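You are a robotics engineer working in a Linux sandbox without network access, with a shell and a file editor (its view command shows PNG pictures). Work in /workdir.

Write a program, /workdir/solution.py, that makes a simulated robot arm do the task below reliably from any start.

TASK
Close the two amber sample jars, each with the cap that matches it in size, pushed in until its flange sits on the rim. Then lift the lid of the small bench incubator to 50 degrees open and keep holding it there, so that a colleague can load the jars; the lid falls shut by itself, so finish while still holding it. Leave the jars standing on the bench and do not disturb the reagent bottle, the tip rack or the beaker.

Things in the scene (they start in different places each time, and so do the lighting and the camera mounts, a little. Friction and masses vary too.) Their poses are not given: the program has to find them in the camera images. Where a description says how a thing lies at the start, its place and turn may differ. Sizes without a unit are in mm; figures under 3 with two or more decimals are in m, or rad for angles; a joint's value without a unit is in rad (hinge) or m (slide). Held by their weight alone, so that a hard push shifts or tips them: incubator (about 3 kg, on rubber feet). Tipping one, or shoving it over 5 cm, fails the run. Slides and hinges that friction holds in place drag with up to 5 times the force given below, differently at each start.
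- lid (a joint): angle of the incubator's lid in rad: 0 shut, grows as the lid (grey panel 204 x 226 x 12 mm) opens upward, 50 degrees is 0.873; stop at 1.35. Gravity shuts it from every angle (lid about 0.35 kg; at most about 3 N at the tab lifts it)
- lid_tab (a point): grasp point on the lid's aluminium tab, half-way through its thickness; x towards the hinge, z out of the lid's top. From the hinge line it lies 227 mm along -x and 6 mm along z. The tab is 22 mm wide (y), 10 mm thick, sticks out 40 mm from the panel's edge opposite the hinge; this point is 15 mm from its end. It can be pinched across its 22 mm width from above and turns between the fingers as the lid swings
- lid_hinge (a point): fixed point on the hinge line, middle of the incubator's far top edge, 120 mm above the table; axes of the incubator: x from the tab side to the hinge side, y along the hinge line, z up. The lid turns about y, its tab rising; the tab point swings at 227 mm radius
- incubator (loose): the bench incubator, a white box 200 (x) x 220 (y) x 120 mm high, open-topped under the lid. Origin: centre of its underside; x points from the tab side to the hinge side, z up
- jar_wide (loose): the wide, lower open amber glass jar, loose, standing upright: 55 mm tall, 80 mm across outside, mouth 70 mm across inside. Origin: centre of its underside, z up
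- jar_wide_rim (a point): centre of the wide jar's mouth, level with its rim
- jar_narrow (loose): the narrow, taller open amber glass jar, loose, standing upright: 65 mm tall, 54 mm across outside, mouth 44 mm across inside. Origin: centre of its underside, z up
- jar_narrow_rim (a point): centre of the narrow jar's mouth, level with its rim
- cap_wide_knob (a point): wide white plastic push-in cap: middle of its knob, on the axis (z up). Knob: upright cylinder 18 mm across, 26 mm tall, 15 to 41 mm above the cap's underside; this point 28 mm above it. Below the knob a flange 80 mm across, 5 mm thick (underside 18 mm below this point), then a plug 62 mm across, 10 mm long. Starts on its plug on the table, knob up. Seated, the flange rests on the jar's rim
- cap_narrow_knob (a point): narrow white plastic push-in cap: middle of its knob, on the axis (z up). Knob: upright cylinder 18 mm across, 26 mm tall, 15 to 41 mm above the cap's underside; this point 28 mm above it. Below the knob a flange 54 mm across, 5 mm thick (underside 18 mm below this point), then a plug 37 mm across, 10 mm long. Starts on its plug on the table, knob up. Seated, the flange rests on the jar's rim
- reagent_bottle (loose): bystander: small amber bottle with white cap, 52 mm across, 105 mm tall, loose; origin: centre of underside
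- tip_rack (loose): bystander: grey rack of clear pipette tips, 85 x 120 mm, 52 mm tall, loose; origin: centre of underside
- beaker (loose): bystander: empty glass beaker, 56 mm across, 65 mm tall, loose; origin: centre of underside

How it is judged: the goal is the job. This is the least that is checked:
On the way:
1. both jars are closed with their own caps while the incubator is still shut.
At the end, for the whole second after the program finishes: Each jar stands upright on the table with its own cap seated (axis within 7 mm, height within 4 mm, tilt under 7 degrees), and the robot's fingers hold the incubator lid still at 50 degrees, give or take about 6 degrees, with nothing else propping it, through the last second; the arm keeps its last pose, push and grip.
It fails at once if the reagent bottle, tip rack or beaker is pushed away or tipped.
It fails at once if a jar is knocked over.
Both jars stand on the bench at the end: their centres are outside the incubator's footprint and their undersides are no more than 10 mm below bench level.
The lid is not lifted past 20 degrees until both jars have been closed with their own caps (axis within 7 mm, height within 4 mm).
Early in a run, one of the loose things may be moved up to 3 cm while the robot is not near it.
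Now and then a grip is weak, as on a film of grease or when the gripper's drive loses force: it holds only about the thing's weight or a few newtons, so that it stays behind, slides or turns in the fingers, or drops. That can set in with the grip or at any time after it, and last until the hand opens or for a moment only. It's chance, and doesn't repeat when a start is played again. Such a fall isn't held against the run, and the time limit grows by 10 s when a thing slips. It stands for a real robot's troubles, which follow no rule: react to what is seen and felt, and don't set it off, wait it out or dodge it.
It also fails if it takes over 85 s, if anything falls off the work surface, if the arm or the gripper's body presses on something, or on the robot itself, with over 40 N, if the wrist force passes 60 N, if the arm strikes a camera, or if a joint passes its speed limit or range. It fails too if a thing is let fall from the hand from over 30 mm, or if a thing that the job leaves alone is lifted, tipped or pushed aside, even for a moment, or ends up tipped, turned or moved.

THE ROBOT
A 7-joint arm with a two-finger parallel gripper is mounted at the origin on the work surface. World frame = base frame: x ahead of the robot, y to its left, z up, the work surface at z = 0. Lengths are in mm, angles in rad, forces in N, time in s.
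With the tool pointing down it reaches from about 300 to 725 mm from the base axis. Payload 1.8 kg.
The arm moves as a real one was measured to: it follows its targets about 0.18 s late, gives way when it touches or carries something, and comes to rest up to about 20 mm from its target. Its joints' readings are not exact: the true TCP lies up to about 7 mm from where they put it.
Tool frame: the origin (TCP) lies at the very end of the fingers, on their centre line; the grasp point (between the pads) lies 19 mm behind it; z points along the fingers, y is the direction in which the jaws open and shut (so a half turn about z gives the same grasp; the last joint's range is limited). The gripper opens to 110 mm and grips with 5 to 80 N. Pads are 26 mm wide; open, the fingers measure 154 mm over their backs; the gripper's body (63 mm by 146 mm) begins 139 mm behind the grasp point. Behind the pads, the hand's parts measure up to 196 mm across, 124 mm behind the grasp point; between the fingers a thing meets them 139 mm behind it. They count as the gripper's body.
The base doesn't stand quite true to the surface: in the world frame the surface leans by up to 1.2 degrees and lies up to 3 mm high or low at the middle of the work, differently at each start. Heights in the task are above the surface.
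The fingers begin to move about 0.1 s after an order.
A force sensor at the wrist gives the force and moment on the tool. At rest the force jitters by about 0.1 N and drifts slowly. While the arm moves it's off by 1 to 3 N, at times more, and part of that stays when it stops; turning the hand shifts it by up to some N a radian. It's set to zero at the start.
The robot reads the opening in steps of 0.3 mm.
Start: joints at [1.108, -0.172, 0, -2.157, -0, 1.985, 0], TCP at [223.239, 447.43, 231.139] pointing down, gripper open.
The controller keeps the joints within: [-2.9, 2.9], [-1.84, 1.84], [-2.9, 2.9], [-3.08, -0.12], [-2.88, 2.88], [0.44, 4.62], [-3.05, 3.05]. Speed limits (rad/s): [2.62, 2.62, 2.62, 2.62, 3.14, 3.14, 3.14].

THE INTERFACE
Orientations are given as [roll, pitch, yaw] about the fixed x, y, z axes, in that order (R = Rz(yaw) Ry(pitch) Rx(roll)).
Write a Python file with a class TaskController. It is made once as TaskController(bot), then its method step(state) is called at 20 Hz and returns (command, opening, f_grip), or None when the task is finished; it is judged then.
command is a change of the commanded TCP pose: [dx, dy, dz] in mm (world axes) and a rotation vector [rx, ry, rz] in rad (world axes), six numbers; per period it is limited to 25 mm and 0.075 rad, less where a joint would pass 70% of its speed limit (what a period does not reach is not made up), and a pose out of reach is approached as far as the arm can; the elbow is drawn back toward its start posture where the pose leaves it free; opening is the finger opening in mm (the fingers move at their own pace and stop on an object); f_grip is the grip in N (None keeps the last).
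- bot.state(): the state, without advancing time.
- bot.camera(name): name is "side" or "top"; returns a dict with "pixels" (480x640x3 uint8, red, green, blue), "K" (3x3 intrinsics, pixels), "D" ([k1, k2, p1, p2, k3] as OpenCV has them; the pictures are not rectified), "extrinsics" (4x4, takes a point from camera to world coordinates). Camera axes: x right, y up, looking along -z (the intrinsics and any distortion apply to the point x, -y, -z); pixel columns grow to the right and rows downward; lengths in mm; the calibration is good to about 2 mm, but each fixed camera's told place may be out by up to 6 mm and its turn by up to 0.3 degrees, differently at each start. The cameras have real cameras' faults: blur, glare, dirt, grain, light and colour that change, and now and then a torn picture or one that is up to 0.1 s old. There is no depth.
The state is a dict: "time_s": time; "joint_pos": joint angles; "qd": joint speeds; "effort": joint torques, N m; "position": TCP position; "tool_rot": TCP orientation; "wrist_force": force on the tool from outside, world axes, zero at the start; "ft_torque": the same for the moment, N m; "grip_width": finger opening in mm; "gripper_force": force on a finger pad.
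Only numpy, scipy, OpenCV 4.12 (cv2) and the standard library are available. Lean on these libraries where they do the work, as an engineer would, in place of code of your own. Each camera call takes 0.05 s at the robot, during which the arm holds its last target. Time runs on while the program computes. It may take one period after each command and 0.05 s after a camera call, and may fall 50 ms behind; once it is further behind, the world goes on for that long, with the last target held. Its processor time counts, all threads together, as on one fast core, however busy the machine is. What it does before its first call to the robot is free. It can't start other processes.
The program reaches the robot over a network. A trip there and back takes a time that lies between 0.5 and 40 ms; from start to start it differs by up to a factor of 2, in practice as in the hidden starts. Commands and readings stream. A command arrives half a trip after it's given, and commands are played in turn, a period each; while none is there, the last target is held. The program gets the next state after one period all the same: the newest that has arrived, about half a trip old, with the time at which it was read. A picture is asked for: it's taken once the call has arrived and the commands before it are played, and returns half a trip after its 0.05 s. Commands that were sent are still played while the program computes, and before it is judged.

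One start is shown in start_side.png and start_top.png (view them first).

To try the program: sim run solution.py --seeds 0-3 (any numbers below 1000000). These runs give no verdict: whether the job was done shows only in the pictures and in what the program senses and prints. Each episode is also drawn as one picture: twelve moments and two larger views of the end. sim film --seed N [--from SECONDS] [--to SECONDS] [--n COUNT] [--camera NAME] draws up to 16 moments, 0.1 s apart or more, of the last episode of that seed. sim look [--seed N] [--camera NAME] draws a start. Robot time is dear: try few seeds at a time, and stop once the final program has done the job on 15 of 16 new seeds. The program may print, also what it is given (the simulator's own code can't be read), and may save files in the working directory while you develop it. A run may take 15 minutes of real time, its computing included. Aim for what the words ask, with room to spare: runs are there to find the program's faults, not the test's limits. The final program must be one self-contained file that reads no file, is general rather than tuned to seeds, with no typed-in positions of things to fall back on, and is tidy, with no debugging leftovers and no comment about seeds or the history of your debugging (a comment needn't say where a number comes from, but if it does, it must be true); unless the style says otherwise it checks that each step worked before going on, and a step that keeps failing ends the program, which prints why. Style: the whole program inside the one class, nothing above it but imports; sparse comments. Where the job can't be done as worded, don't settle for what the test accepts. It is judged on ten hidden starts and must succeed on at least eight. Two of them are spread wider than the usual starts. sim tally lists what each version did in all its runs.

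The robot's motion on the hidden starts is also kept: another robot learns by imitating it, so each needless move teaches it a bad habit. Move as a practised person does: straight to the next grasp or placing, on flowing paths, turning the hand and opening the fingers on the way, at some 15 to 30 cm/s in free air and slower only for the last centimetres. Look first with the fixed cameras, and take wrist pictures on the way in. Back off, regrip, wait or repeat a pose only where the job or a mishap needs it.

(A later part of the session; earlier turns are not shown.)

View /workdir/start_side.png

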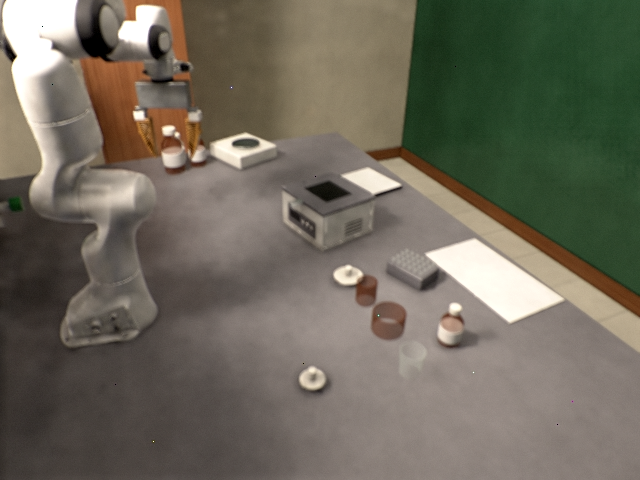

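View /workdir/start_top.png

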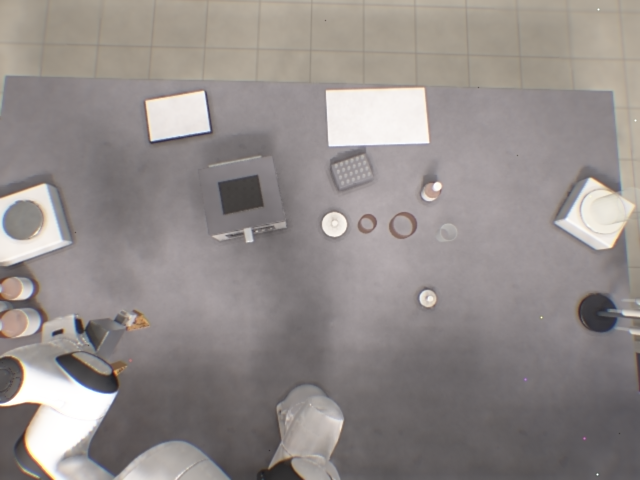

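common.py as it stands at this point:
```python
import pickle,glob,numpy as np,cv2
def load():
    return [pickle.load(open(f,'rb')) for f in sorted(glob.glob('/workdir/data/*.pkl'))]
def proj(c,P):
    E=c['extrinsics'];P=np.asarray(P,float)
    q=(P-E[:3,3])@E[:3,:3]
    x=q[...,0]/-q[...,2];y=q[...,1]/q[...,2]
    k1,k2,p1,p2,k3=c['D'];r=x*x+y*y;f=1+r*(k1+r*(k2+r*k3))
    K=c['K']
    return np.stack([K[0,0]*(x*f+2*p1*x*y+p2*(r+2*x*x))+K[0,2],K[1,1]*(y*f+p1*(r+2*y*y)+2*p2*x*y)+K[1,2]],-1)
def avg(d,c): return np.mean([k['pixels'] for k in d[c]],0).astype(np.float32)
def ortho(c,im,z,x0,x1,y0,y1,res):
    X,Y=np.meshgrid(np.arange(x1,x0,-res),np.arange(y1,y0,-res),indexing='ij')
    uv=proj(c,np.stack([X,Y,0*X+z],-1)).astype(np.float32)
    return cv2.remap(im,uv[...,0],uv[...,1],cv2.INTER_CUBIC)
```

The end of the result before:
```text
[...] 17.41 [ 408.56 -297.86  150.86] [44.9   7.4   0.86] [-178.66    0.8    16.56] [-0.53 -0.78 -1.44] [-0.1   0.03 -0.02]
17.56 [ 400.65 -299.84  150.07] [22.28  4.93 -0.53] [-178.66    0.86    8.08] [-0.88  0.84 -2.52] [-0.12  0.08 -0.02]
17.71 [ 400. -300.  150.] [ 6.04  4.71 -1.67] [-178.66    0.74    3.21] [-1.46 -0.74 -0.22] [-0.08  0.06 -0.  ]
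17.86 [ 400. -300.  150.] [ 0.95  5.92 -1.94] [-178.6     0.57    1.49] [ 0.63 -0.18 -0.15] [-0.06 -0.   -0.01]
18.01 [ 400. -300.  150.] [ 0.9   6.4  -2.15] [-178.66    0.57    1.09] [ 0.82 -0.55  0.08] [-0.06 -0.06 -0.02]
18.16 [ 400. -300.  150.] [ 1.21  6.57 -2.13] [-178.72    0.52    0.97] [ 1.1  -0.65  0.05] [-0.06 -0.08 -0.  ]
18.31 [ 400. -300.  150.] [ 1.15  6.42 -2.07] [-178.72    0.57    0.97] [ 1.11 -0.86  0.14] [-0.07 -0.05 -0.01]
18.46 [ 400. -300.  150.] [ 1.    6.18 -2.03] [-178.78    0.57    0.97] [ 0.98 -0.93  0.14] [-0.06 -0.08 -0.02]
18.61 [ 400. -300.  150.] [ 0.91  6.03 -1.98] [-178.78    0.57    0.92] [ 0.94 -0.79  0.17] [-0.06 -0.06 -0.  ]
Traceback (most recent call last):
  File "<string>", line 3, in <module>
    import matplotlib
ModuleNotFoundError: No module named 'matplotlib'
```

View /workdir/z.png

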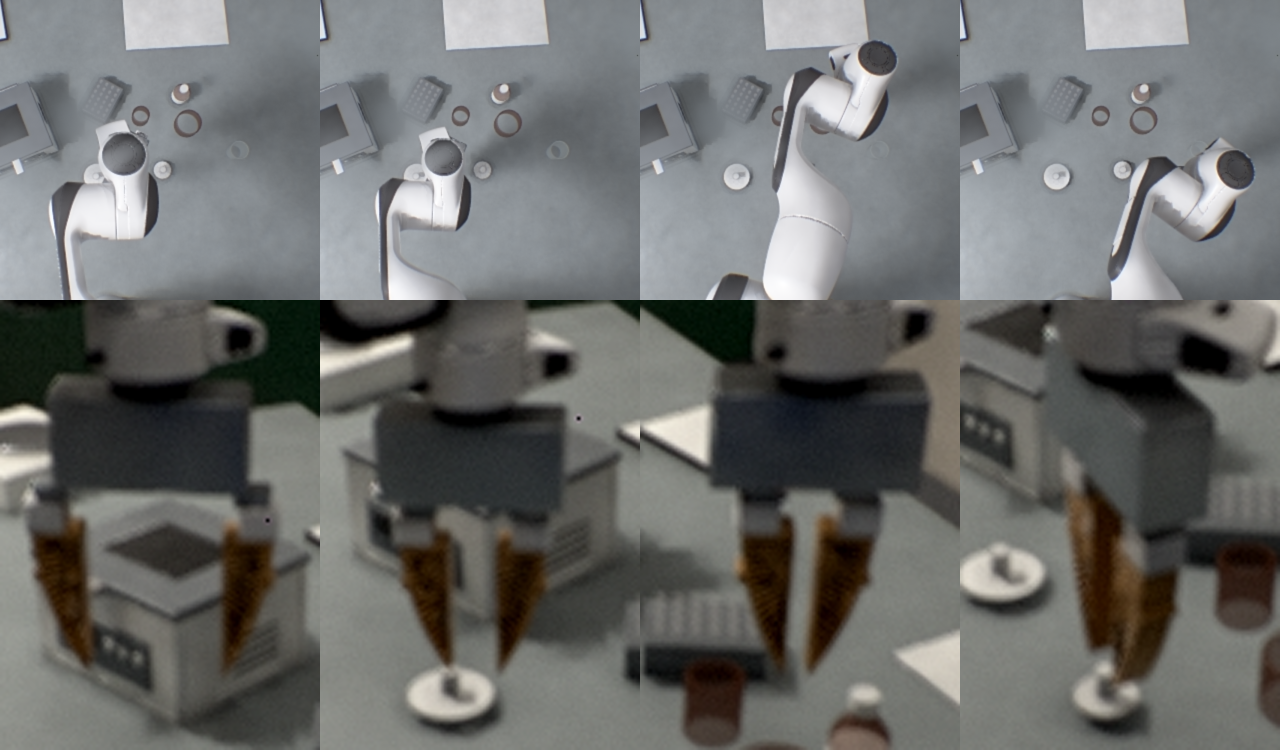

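```bash
cd /workdir; cat >> common.py <<'E'
from scipy.spatial.transform import Rotation as Rot
def fk(q,tool=0):
    a=[0,0,0,82.5,-82.5,0,88];d=[333,0,316,0,384,0,0];al=np.array([0,-1,1,1,-1,1,1])*np.pi/2
    T=np.eye(4);Z=[];O=[]
    for i in range(7):
        ca,sa,c,s=np.cos(al[i]),np.sin(al[i]),np.cos(q[i]),np.sin(q[i])
        T=T@np.array([[c,-s,0,a[i]],[s*ca,c*ca,-sa,-sa*d[i]],[s*sa,c*sa,ca,ca*d[i]],[0,0,0,1]])
        Z.append(T[:3,2]);O.append(T[:3,3])
    return T,np.array(Z),np.array(O)
E
python3 -c "
from common import *
np.set_printoptions(precision=1,suppress=True,linewidth=200)
L,P=pickle.load(open('dyn.pkl','rb'))
T,Z,O=fk(L[0][0]['joint_pos']);print(T[:3,:3].T@(L[0][0]['position']-T[:3,3]))
R0=Rot.from_euler('xyz',L[0][0]['tool_rot'])
t=np.array([s['time_s'] for s,c in L]);C=np.array([c for s,c in L]);X=np.array([s['position'] for s,c in L])
for lag in np.arange(.16,.3,.01):
    Cd=np.stack([np.interp(t-lag,t,C[:,k]) for k in range(3)],1);print(round(lag,2),np.std((X-Cd)[:,1]).round(2),end=';')
Cd=np.stack([np.interp(t-.23,t,C[:,k]) for k in range(3)],1)
print()
for i in range(0,322,2):
    s=L[i][0];T,Z,O=fk(s['joint_pos']);J=np.vstack([np.cross(Z,s['position']-O).T,Z.T*300])
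    e=np.r_[Cd[i]-s['position'],300*(R0*Rot.from_euler('xyz',s['tool_rot']).inv()).as_rotvec()]
    J=np.delete(J,2,1)
    print('%.2f'%t[i],e[:3],np.linalg.solve(J,e)*1000,s['qd']*100)
"
```

```text
[ -0.   -0.  348.3]
0.16 8.2;0.17 7.34;0.18 6.49;0.19 5.65;0.2 4.83;0.21 4.03;0.22 3.27;0.23 2.6;0.24 2.08;0.25 1.87;0.26 2.06;0.27 2.56;0.28 3.23;0.29 3.98;
0.00 [ 0. -0. -0.] [-0.1 -0.1 -0.1 -0.   0.  -0.1] [-0.1 -0.1 -0.1 -0.   0.1  0.2 -0. ]
0.10 [ 0. -0. -0.] [-0.1 -0.1 -0.1 -0.   0.  -0. ] [ 0.1 -0.1  0.   0.1 -0.   0.   0. ]
0.20 [ 0. -0.  0.] [-0.  -0.1 -0.1 -0.   0.  -0. ] [-0.1  0.  -0.   0.   0.  -0.1 -0.1]
0.30 [ 0.2 -0.4  0. ] [-0.8 -1.1 -1.1 -0.   0.1 -0.8] [ 0.1  0.  -0.1 -0.5  0.1 -0.   0.1]
0.40 [ 0.9 -1.9  0.5] [-3.3 -5.7 -5.  -0.3  0.8 -4.3] [ 0.  -0.1 -2.5 -2.4 -0.   0.1 -0. ]
0.50 [ 1.5 -4.2  1.9] [ -6.  -15.4 -12.8  -1.2   2.3 -11.4] [-2.9 -2.4 -5.6 -6.9  0.   0.1 -3.3]
0.60 [ 1.8 -6.5  3.4] [ -7.7 -26.8 -21.7  -3.1   4.6 -15.8] [ -7.1 -10.6  -9.4 -15.4  -0.1   0.  -13.9]
0.70 [ 1.6 -8.2  4.3] [ -7.6 -36.5 -30.   -6.4   7.5 -16.5] [-11.8 -20.9 -14.  -24.6  -0.7   0.1 -23.1]
0.80 [ 0.6 -9.2  4.4] [ -6.3 -43.5 -36.8  -8.9  10.4 -15.6] [-16.3 -30.7 -18.7 -32.8  -5.9  -0.  -30.4]
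0.90 [-1.1 -9.5  3.8] [ -4.7 -48.2 -42.   -9.5  12.7 -14.7] [-21.  -38.8 -23.5 -39.5 -10.5   0.1 -37.5]
1.00 [-2.8 -9.4  3. ] [ -3.3 -51.1 -45.2  -9.6  13.8 -13.8] [-26.1 -44.5 -28.2 -43.9 -14.8  -0.1 -44.5]
1.10 [-4.5 -9.   2.2] [ -2.1 -52.5 -46.4  -9.7  13.1 -13. ] [-31.7 -47.5 -32.7 -45.3 -19.4   0.  -51.3]
1.20 [-6.  -8.3  1.7] [ -1.1 -52.7 -45.4 -10.1  10.5 -12. ] [-37.6 -47.6 -37.  -43.6 -24.   -0.  -58.3]
1.30 [-7.1 -7.4  1.4] [ -0.4 -51.4 -42.4 -10.9   6.5 -11.1] [-43.2 -44.5 -40.7 -39.  -27.6   0.  -64.4]
1.40 [-7.6 -6.4  1.2] [  0.1 -48.3 -37.7 -12.    2.  -10.2] [-47.8 -38.3 -43.2 -31.7 -29.7   0.1 -69.9]
1.50 [-7.3 -5.5  1.2] [  0.3 -43.2 -31.8 -13.2  -1.8  -9.6] [-50.9 -29.6 -44.2 -22.4 -29.7   0.1 -73.8]
1.60 [-6.2 -4.6  1. ] [  0.1 -36.1 -25.3 -14.4  -3.6  -9.6] [-51.7 -18.9 -43.9 -12.4 -27.3   0.  -75.9]
1.70 [-4.2 -3.9  0.8] [ -0.4 -27.7 -19.1 -15.4  -2.3 -10. ] [-49.9  -7.5 -41.8  -2.  -23.    0.  -75.8]
1.80 [-0.5 -3.4  1.1] [ -1.  -17.5 -11.1 -15.9   2.  -11.1] [-47.1   0.5 -37.7   0.7 -17.3  -0.1 -72.9]
1.90 [ 4.9 -3.7  2. ] [ -1.4  -1.2   2.5 -15.2   6.2 -13.4] [-41.7   1.6 -33.7   3.1 -11.9   5.3 -67.3]
2.00 [ 8.7 -5.3  1.6] [ -1.5  17.   14.9 -14.3   8.  -15.7] [-37.    9.2 -27.7  10.2  -4.9   7.6 -61.7]
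2.10 [10.7 -6.9  0.6] [ -1.7  30.   22.4 -13.6   9.  -17.4] [-32.5  17.8 -20.4  15.8  -0.2   8.4 -54.9]
2.20 [11.  -7.3 -0.1] [ -2.5  36.1  25.4  -9.6   9.6 -19.3] [-28.1  23.  -12.7  17.6  -0.    8.  -45.3]
2.30 [10.6 -6.4 -0.2] [ -3.9  36.6  25.7  -2.4   9.8 -21.9] [-24.8  23.9  -5.1  16.1   0.1   6.8 -35.2]
2.40 [ 9.9 -4.7  0.1] [ -5.7  33.7  24.4   6.5   9.8 -24.6] [-20.5  21.3  -0.   13.1   0.    5.5 -25.6]
2.50 [ 9.1 -2.6  0.9] [ -5.3  28.3  22.4  12.3   9.  -24.4] [-14.7  16.8   0.1   9.3   3.2   4.2 -18.9]
2.60 [ 8.5 -1.2  1.8] [ -2.6  22.2  20.   11.5   7.6 -20.4] [-15.4  11.7   6.6   5.3   7.6   2.7 -14.2]
2.70 [ 8.1 -0.5  2.2] [ -1.1  18.1  18.   10.1   7.4 -17.5] [-17.4   7.3  14.5   2.2   8.7   1.4  -9.3]
2.80 [ 7.9 -0.6  2.2] [ -1.8  16.4  16.6   9.7   8.  -17. ] [-17.6   4.5  17.6   0.3   8.6   0.8  -6.4]
2.90 [ 7.9 -1.2  2. ] [ -3.8  16.5  16.2  10.    8.9 -18.3] [-17.3   3.4  17.4   0.1   8.1   0.7  -5.4]
3.00 [ 7.9 -1.6  1.7] [ -5.2  16.9  15.8  10.4   9.7 -19.3] [-17.3   3.1  16.4  -0.    7.5   0.6  -5.8]
3.10 [ 7.9 -1.7  1.5] [ -5.6  17.1  15.5  10.5  10.2 -19.5] [-17.2   3.   15.7   0.    7.4   0.9  -6. ]
3.20 [ 7.9 -1.5  1.4] [ -5.4  17.   15.2  10.5  10.5 -19.3] [-16.6   2.9  15.   -0.    7.    1.   -6. ]
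3.30 [ 8.  -1.3  1.3] [ -5.1  16.8  15.   10.5  10.7 -19. ] [-16.    2.9  14.4   0.1   6.7   0.8  -5.7]
3.40 [ 7.9 -1.2  1.3] [ -5.   16.4  14.7  10.5  10.8 -18.8] [-15.4   2.7  13.9  -0.    6.4   0.9  -5.4]
3.50 [ 7.9 -1.1  1.3] [ -5.   16.1  14.5  10.5  11.  -18.8] [-14.7   2.5  13.7  -0.    6.    0.8  -4.9]
3.60 [ 7.9 -1.1  1.3] [ -5.1  15.8  14.3  10.5  11.1 -18.8] [-14.3   2.4  13.2   0.    5.9   0.6  -4.8]
3.80 [ 7.9 -0.8  1.3] [ -5.1  15.2  13.9  11.   11.3 -18.9] [-6.5  1.2  5.9 -0.1  2.2  0.4 -2. ]
3.90 [ 7.9 -0.8  1. ] [ -5.2  15.2  13.1  10.9  12.2 -18.9] [-9.1  1.9  8.2  0.   4.1  1.4 -3.4]
4.00 [ 7.1 -0.7  0.4] [ -5.2  14.   10.9  10.4  12.2 -18.4] [-11.    5.6   9.5   0.    5.1   6.6  -4.6]
4.10 [ 5.1 -0.5 -2.5] [ -5.8  13.3   3.3   9.8  16.2 -17.9] [-11.7  10.5   8.5  -8.    5.5  21.3  -5.3]
4.20 [ 3.2 -0.5 -5.2] [ -6.4  13.8  -2.8   9.6  19.4 -17.6] [-11.4  16.5   6.8 -19.6   5.5  37.5  -5.6]
4.30 [ 2.3 -0.6 -6.4] [ -6.6  14.7  -5.    9.7  21.1 -17.8] [-10.7  23.5   5.2 -27.4   5.9  49.5  -6. ]
4.40 [ 2.6 -0.8 -6. ] [ -6.7  15.   -3.9  10.2  21.6 -18.3] [-10.1  29.1   5.1 -28.6   6.7  53.9  -6.4]
4.50 [ 3.6 -0.9 -4.6] [ -6.5  13.9  -1.7  10.9  21.5 -19.1] [ -9.4  30.7   5.6 -23.5   7.1  48.9  -6.4]
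4.60 [ 4.9 -0.9 -2.7] [ -6.3  10.9   0.1  11.7  21.2 -19.9] [ -9.2  27.    6.9 -15.2   6.9  36.4  -5.4]
4.70 [ 5.8 -0.7 -0.7] [ -6.2   6.1   0.4  12.2  20.6 -20.4] [-9.1 18.5  8.1 -6.5  5.5 20.2 -4.2]
4.80 [ 6.1 -0.4  0.9] [ -6.1   0.9  -0.7  12.2  19.8 -20.5] [-9.3  8.4  8.9 -0.2  3.8  6.3 -3. ]
4.90 [ 5.7 -0.2  1.4] [ -6.   -1.2  -1.4  12.   18.3 -20.4] [-9.  -0.2  9.  -0.1  2.8  0.8 -2.2]
5.00 [ 5.3 -0.1  1.1] [ -5.7  -0.7  -1.4  12.1  17.6 -20.3] [-9.   0.1  8.8 -0.1  2.8  0.8 -2.2]
5.10 [ 5.2 -0.1  0.9] [ -5.4  -0.2  -1.5  12.2  17.6 -20.2] [-8.5 -0.1  8.5  0.1  2.6  0.1 -2. ]
5.20 [ 5.1 -0.   0.7] [ -5.3   0.2  -1.5  12.2  17.7 -20.1] [-8.   0.1  8.   0.   2.4  0.  -1.7]
5.30 [ 5.1 -0.   0.5] [ -5.3   0.6  -1.5  12.3  17.8 -20.2] [-7.6 -0.   7.8  0.   2.3 -0.  -1.6]
5.40 [ 5.  -0.1  0.4] [ -5.4   1.   -1.6  12.3  18.  -20.2] [-7.4  0.1  7.6 -0.   2.2  0.  -1.8]
5.50 [ 4.9 -0.1  0.2] [ -5.4   1.4  -1.6  12.3  18.1 -20.3] [-7.   0.   7.3  0.   2.1  0.  -1.6]
5.60 [ 4.9 -0.1  0.1] [ -5.4   1.7  -1.6  12.4  18.2 -20.3] [-7.  -0.   7.1  0.   2.2  0.1 -1.7]
5.70 [ 4.8 -0.1 -0.1] [ -5.3   2.   -1.7  12.4  18.3 -20.3] [-6.7  0.   6.7 -0.1  2.1 -0.  -1.6]
5.91 [ 5.  -0.  -0.3] [ -5.2   3.2  -1.   12.8  18.4 -20.4] [-2.8 -0.   2.7 -0.   0.6 -0.1 -0.6]
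6.01 [ 5.7 -0.1 -0.3] [ -5.    5.6   1.3  13.   18.4 -20.5] [-4.2  0.   4.4 -0.1  2.1  0.2 -1.3]
6.11 [ 6.3 -0.4 -0.4] [ -5.    8.1   3.6  13.   18.1 -20.6] [-5.1 -0.1  5.4  0.   2.   0.2 -1.3]
6.21 [ 6.5 -0.5 -0.5] [ -5.2   9.1   4.4  13.   18.1 -20.7] [-5.6  0.1  5.8 -0.1  1.8  0.2 -1.2]
6.31 [ 6.5 -0.6 -0.6] [ -5.2   9.3   4.4  12.9  18.2 -20.7] [-5.5 -0.   5.5  0.   1.6  0.  -1.4]
6.41 [ 6.5 -0.5 -0.7] [ -5.2   9.5   4.3  12.9  18.2 -20.6] [-5.5 -0.   5.5 -0.   1.7 -0.1 -1.2]
6.51 [ 6.4 -0.5 -0.8] [ -5.1   9.7   4.3  12.9  18.3 -20.6] [-5.2  0.   5.2  0.   1.6  0.1 -1.1]
6.61 [ 6.4 -0.5 -0.9] [ -5.1   9.8   4.3  12.9  18.3 -20.5] [-5.   0.   5.   0.1  1.8  0.2 -1.2]
6.71 [ 7.  -0.6 -1. ] [ -5.   12.6   7.   13.   17.6 -20.6] [-4.8  0.3  5.  -0.   2.   1.  -1.1]
6.81 [ 7.9 -0.8 -0.9] [ -4.9  15.7  10.4  13.4  16.9 -20.9] [-4.5  0.3  4.8 -0.   1.5  0.5 -1.1]
6.91 [ 7.9 -0.8 -0.9] [ -5.   15.5  10.4  13.3  16.7 -20.9] [-4.5  0.4  4.5  0.   1.5  0.1 -0.9]
7.01 [ 7.9 -0.8 -0.8] [ -5.   15.3  10.4  13.3  16.6 -20.9] [-4.4  0.2  4.5 -0.1  1.3  0.2 -0.9]
7.11 [ 7.9 -0.8 -0.8] [ -5.   15.2  10.4  13.3  16.5 -20.9] [-4.2  0.2  4.2  0.1  1.2  0.1 -0.9]
7.21 [ 7.9 -0.8 -0.8] [ -5.   15.2  10.4  13.3  16.5 -20.8] [-4.   0.1  4.  -0.1  1.2  0.1 -0.8]
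7.31 [ 7.9 -0.8 -0.8] [ -5.   15.6  11.1  13.1  15.5 -20.8] [-3.6  1.7  4.   1.3  1.8  1.4 -1.1]
7.41 [ 9.9 -0.9 -0.7] [ -4.5  22.3  18.4  14.   14.2 -21.2] [-3.4  3.3  3.9  3.   1.7  0.4 -0.7]
7.51 [ 9.5 -1.  -0.6] [ -4.7  20.8  17.2  13.9  13.9 -21.2] [-3.3  2.7  3.7  2.2  1.1  0.2 -0.8]
7.61 [ 9.1 -0.9 -0.4] [ -5.   18.6  15.6  13.7  13.8 -21.2] [-3.4  1.5  3.5  1.1  1.  -0.  -0.8]
7.71 [ 9.  -0.9 -0.2] [ -4.9  17.6  15.   13.7  13.8 -21.2] [-3.5  0.6  3.4  0.2  0.8 -0.2 -0.8]
7.81 [ 9.  -0.8 -0.1] [ -4.9  17.3  14.9  13.7  13.8 -21.1] [-3.2 -0.   3.3 -0.1  0.8  0.  -0.8]
7.91 [ 9.  -0.8 -0.2] [ -4.8  17.4  14.9  13.7  13.8 -21.1] [-3.2 -0.1  3.2 -0.1  0.5  0.  -0.7]
8.01 [ 7.2 -0.5 -0.2] [ -5.   12.2   9.4  13.5  14.1 -21. ] [-3.4  0.   2.9  0.1  0.3  0.  -0.6]
8.11 [ 5.  -0.3 -0.2] [ -5.2   5.6   2.5  12.9  14.4 -20.6] [-3.1  0.1  2.9  0.   0.7 -0.  -0.8]
8.21 [ 5.  -0.1 -0.2] [ -4.9   5.7   2.5  13.   14.4 -20.5] [-2.9 -0.   2.8 -0.1  0.9 -0.  -0.7]
8.31 [ 5.  -0.1 -0.3] [ -4.9   5.7   2.5  13.   14.4 -20.5] [-2.7 -0.   2.8 -0.1  0.7  0.  -0.6]
8.41 [ 5.  -0.1 -0.3] [ -4.9   5.8   2.5  13.   14.4 -20.5] [-2.6  0.   2.7 -0.1  0.7 -0.  -0.5]
8.51 [ 5.  -0.2 -0.3] [ -5.    5.8   2.5  13.   14.4 -20.6] [-2.6 -0.   2.5 -0.   0.8 -0.1 -0.5]
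8.61 [ 4.7 -0.1 -0.3] [ -5.    4.9   1.5  13.2  14.5 -20.6] [-2.7 -0.   2.3 -0.2  0.3  0.  -0.5]
8.71 [ 1.8  0.2 -0.1] [ -5.4  -4.4  -7.8  12.4  15.  -20.4] [-2.6  0.   2.3 -0.8  0.4  0.  -0.6]
8.81 [1.7 0.3 0.1] [ -5.2  -5.9  -8.7  12.4  15.  -20.1] [-2.5 -0.   2.2 -0.6  0.5  0.  -0.8]
8.91 [1.9 0.4 0.3] [ -5.   -5.9  -8.4  12.5  15.  -20.1] [-2.2  0.   2.2 -0.2  0.7 -0.  -0.5]
9.01 [1.9 0.3 0.3] [ -5.   -5.8  -8.4  12.5  15.  -20.1] [-2.   0.1  2.3 -0.2  0.7 -0.1 -0.6]
9.11 [1.9 0.3 0.2] [ -5.1  -5.8  -8.4  12.5  15.  -20.1] [-2.  -0.1  2.2 -0.   0.6  0.  -0.5]
9.21 [1.9 0.2 0.2] [ -5.4  -5.8  -8.4  12.4  15.1 -20.4] [-1.8 -0.   2.5 -0.1  1.1 -0.1  0.1]
9.31 [1.8 0.5 0.3] [ -4.5  -6.1  -8.7  11.9  15.1 -18.1] [-0.5  0.2  3.8 -0.2  1.7  0.1 -0.1]
9.41 [1.8 0.8 0.3] [ -3.6  -6.6  -9.1  11.5  15.1 -15. ] [-0.6  0.1  3.  -0.1  1.1  0.1 -0. ]
9.51 [1.7 0.  0.3] [ -5.3  -6.6  -9.   11.4  15.1 -15.6] [-1.2  0.1  2.  -0.1  0.6 -0.2 -0.1]
9.61 [ 1.8 -0.   0.4] [ -5.4  -6.6  -8.9  11.6  15.1 -16. ] [-1.8 -0.1  1.5 -0.1  0.2 -0.1 -0. ]
9.71 [1.8 0.2 0.4] [ -5.   -6.6  -8.9  11.7  15.1 -16.3] [-1.8 -0.   1.3 -0.1  0.1  0.  -0.1]
9.81 [1.8 0.3 0.3] [ -4.7  -6.5  -8.9  11.8  15.1 -16.6] [-1.7  0.1  1.6  0.   0.5  0.1  0.1]
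9.91 [1.8 0.2 0.4] [ -5.   -6.6  -8.9  11.6  15.1 -16.5] [-0.7  0.1  3.  -0.2  1.5  0.1  0.1]
10.01 [1.7 1.1 0.4] [ -2.5  -7.3  -9.5  11.   15.1 -11.8] [ 0.  -0.   3.3 -0.   1.3 -0.1 -0. ]
10.11 [1.7 0.4 0.5] [ -4.1  -7.4  -9.4  10.8  15.1 -11.5] [-0.3 -0.1  1.9 -0.1  0.7  0.  -0. ]
10.21 [1.7 0.  0.5] [ -4.9  -7.3  -9.4  10.8  15.1 -11.8] [-1.  -0.   1.4 -0.   0.2  0.   0. ]
10.31 [1.7 0.1 0.5] [ -4.7  -7.3  -9.4  10.9  15.1 -12. ] [-1.3  0.   0.9 -0.   0.1  0.2  0. ]
10.41 [1.7 0.3 0.5] [ -4.3  -7.3  -9.4  11.   15.1 -12.2] [-1.2  0.1  0.9 -0.1  0.2  0.1  0. ]
10.51 [1.8 0.6 0.5] [ -3.8  -7.3  -9.4  11.1  15.1 -12.4] [-1.3  0.   0.4  0.1 -0.1 -0.2  0. ]
10.61 [1.8 0.1 0.5] [ -4.9  -6.9  -9.   11.1  15.2 -15.4] [-2.7  0.  -0.   0.  -0.1  0.1 -0. ]
10.71 [ 2.  -0.5  0.5] [ -6.1  -6.4  -8.5  11.1  15.2 -19.1] [-2.1  0.1 -0.  -0.   0.  -0.  -0.3]
10.81 [2.  0.2 0.5] [ -4.6  -6.4  -8.5  11.2  15.2 -18.8] [-1.1  0.   0.4  0.   0.  -0.  -0.1]
10.91 [2.1 0.4 0.5] [ -4.3  -6.4  -8.4  11.3  15.2 -18.8] [-0.7 -0.   0.9  0.1  0.1 -0.1  0. ]
11.01 [2.  0.3 0.5] [ -4.6  -6.4  -8.5  11.6  15.2 -19.1] [-0.6 -0.   1.1  0.1  0.1  0.1 -0. ]
11.11 [2.  0.2 0.5] [ -4.9  -6.4  -8.5  11.9  15.2 -19.3] [-0.9 -0.   0.9  0.1 -0.  -0.  -0.1]
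11.21 [2.1 0.3 0.5] [ -4.7  -6.3  -8.4  12.1  15.2 -19.1] [-2.1 -0.   0.1  0.   0.2 -0.1 -2.2]
11.31 [ 2.2 -0.8  0.5] [ -7.2  -5.6  -7.6  12.1  15.2 -21.8] [-3.1  0.1 -0.1  0.  -0.1 -0.1 -2.7]
11.41 [ 2.3 -0.1  0.5] [ -5.5  -5.4  -7.5  12.1  15.2 -20.6] [-1.9 -0.1 -0.1 -0.1 -0.1 -0.1 -1.5]
11.51 [2.4 0.4 0.5] [ -4.4  -5.4  -7.4  12.1  15.2 -19.6] [-0.5  0.   0.  -0.2 -0.1  0.  -0.4]
11.61 [2.4 0.4 0.5] [ -4.3  -5.4  -7.4  12.2  15.2 -19.6] [-0.3  0.1  0.7 -0.  -0.  -0.   0.1]
11.71 [2.4 0.3 0.5] [ -4.7  -5.4  -7.4  12.4  15.2 -19.7] [-0.5 -0.   1.   0.1  0.2  0.   0.1]
11.81 [2.4 0.2 0.5] [ -5.1  -5.4  -7.5  12.5  15.2 -20. ] [-0.7 -0.   1.  -0.1  0.2 -0.  -0. ]
11.91 [2.4 0.1 1.8] [ -5.1  -7.9  -6.1  12.5  11.3 -20.2] [-0.9  0.   0.8 -0.1  0.1 -0.   0.1]
12.01 [2.4 0.1 3.5] [ -5.  -11.   -4.3  12.6   6.4 -20.3] [-0.9 -0.   0.8 -0.1  0.2  0.  -0.2]
12.11 [2.4 0.2 3.5] [ -5.  -11.   -4.3  12.6   6.4 -20.3] [-0.8  0.   0.7 -0.1  0.2 -0.  -0.2]
12.21 [2.4 0.2 3.4] [ -4.9 -11.   -4.3  12.6   6.4 -20.3] [-0.8  0.   0.7  0.1  0.2 -0.1 -0.1]
12.31 [2.4 0.2 3.4] [ -4.9 -11.   -4.3  12.6   6.4 -20.3] [-0.6 -0.1  0.8 -0.   0.2 -0.  -0.1]
12.41 [2.4 0.2 3.4] [ -4.9 -11.   -4.3  12.6   6.4 -20.3] [-0.7 -0.   0.6 -0.   0.1  0.1 -0.2]
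12.51 [2.3 0.2 3.6] [ -4.9 -11.3  -4.1  12.6   5.7 -20.3] [-0.6 -0.5  0.8 -0.   0.2 -0.  -0.1]
12.61 [2.1 0.2 5.6] [ -4.8 -14.7  -1.6  12.6  -1.2 -20.4] [-0.7 -1.5  0.7  0.   0.1  0.  -0. ]
12.71 [1.8 0.2 5.4] [ -4.8 -14.1  -1.2  12.7  -2.3 -20.4] [-0.7 -1.1  0.6  0.1  0.3 -0.  -0.1]
12.81 [1.6 0.3 5. ] [ -4.8 -13.3  -1.2  12.7  -2.3 -20.4] [-0.6 -0.5  0.7  0.   0.2 -0.1 -0.1]
12.91 [1.5 0.3 4.9] [ -4.8 -13.   -1.2  12.7  -2.3 -20.4] [-0.5 -0.   0.6  0.   0.2 -0.2 -0.1]
13.01 [1.5 0.3 4.9] [ -4.8 -13.   -1.2  12.7  -2.3 -20.4] [-0.6  0.   0.6 -0.1  0.1  0.1 -0.2]
13.11 [1.5 0.3 4.9] [ -4.8 -13.   -1.2  12.7  -2.3 -20.4] [-0.5 -0.   0.6 -0.   0.2 -0.  -0.2]
13.21 [1.6 0.2 2.3] [ -4.9  -8.   -3.8  12.7   5.5 -20.3] [-0.4  0.1  0.5 -0.6  0.2  0.  -0.2]
13.31 [ 1.9  0.2 -0.8] [ -5.   -1.7  -6.7  12.6  15.3 -20.2] [-0.5  0.1  0.5 -0.7  0.2 -0.  -0.2]
13.41 [ 2.2  0.2 -0.6] [ -5.   -1.7  -6.2  12.6  15.3 -20.2] [-0.5 -0.1  0.5 -0.3  0.1  0.1 -0.2]
13.51 [ 2.3  0.1 -0.5] [ -5.   -1.7  -6.1  12.6  15.2 -20.2] [-0.3  0.   0.5 -0.1  0.1  0.1 -0.2]
13.61 [ 2.3  0.1 -0.5] [ -5.1  -1.7  -6.1  12.6  15.2 -20.2] [-0.4  0.   0.3 -0.1  0.1 -0.   0. ]
13.71 [ 2.3  0.1 -0.5] [ -5.   -1.7  -6.1  12.6  15.3 -20.2] [-0.4 -0.1  0.4  0.   0.1 -0.  -0.1]
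13.81 [ 2.3  0.2 -0.5] [ -4.9  -1.7  -6.   12.6  15.2 -20.1] [-0.5  0.  -0.  -0.   0.  -0.  -0.6]
13.91 [ 3.1  0.  -0.2] [ -5.1   0.1  -3.3  12.7  14.3 -20. ] [-2.9 -0.   0.1  0.1  0.1 -0.1 -3.3]
14.01 [ 5.7 -1.2  0.5] [ -7.    7.6   7.1  13.1  10.4 -21.7] [-7.7  0.9 -0.   4.3  0.  -0.  -8.6]
14.11 [ 7.6 -3.2  0.5] [-10.8  19.9  21.5  14.1   1.9 -25.5] [-14.2   8.5  -0.3  18.4  -0.   -0.  -15.6]
14.21 [ 7.4 -5.3 -0.4] [-14.7  32.4  35.7  15.  -12.1 -29.4] [-14.9  20.6  -8.4  35.7   0.   -0.3 -23.8]
14.31 [ 6.9 -6.6 -1.4] [-16.2  42.6  47.7  15.4 -24.8 -31.3] [-16.4  33.7 -14.8  55.9  -0.  -15.7 -31.1]
14.41 [ 7.7 -6.7 -2.4] [-15.1  50.3  56.2  17.1 -30.  -31.8] [-18.7  45.1 -16.8  74.3   0.4 -26.3 -35.8]
14.51 [ 8.8 -6.2 -3.3] [-12.8  55.6  62.4  18.7 -32.7 -31.4] [-20.5  54.4 -15.9  88.    4.9 -32.8 -38.6]
14.61 [ 9.6 -5.5 -3.9] [-10.5  58.5  67.   19.1 -34.9 -30.2] [-21.4  60.7 -13.1  97.    7.7 -37.  -37.9]
14.71 [10.2 -4.9 -4. ] [ -8.7  59.1  70.3  19.1 -37.1 -28.9] [-21.3  63.1  -9.  100.5   8.7 -38.8 -34.2]
14.81 [10.2 -4.3 -3.4] [ -7.7  57.4  72.   19.  -39.2 -27.7] [-20.6  61.8  -5.3  97.6   8.2 -38.2 -28.6]
14.91 [ 9.8 -3.7 -2.3] [ -7.2  53.4  71.7  18.8 -40.7 -26.7] [-18.5  56.2  -1.7  88.2   6.8 -34.8 -22.1]
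15.01 [ 8.8 -3.1 -0.9] [ -7.   47.4  68.6  18.4 -41.3 -25.7] [-14.6  46.9  -0.1  72.9   4.7 -28.5 -15.4]
15.11 [ 7.3 -2.2  0.7] [ -6.8  39.7  62.5  18.4 -40.7 -24.9] [ -9.4  34.8  -0.   53.    2.8 -20.6  -9.5]
15.21 [ 5.6 -1.   2. ] [ -6.4  30.9  53.8  18.7 -38.6 -24.5] [ -4.9  22.    0.1  32.3   0.9 -12.4  -4.4]
15.31 [3.9 0.1 3. ] [ -6.1  22.6  44.1  19.3 -35.5 -24.3] [-1.3 10.7  0.  14.9 -0.1 -6.  -1. ]
15.41 [2.7 0.6 3.3] [ -6.2  17.   36.7  19.3 -32.2 -24.3] [ 0.1  3.4  0.3  4.9  0.  -2.8 -0.1]
15.51 [2.4 0.3 3.3] [ -6.6  15.6  34.2  19.1 -30.3 -24.1] [-0.5 -0.2  1.3  0.8 -0.  -1.4 -0. ]
15.61 [ 2.2 -0.2  3. ] [ -7.1  15.5  33.4  18.3 -29.2 -23.6] [-2.3 -0.1  3.   0.8 -0.  -0.7  0. ]
15.71 [ 2.  -0.6  2.9] [ -7.2  15.4  33.   17.1 -28.8 -22.9] [-3.   0.   3.6  0.2  0.  -0.3 -0. ]
15.81 [ 1.9 -0.8  2.9] [ -7.   15.3  32.8  15.8 -28.7 -22.1] [-3.4  0.1  3.5  0.1  0.  -0.1  0. ]
15.91 [ 1.8 -0.9  3. ] [ -6.7  15.3  32.8  14.6 -28.7 -21.3] [-3.3 -0.   3.4  0.   0.1 -0.   0. ]
16.01 [ 1.8 -1.1  3. ] [ -6.5  15.2  32.8  13.4 -28.7 -20.5] [-3.1  0.1  3.3  0.1 -0.   0.   0.1]
16.11 [ 1.7 -1.2  3.1] [ -6.3  15.1  32.7  12.2 -28.7 -19.7] [-2.8 -0.1  3.2  0.1  0.1 -0.1 -0.1]
16.21 [ 1.6 -1.5  3.1] [ -6.2  15.   32.6  11.1 -28.7 -19. ] [-2.8 -0.   3.1  0.1  0.1  0.1 -0. ]
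```

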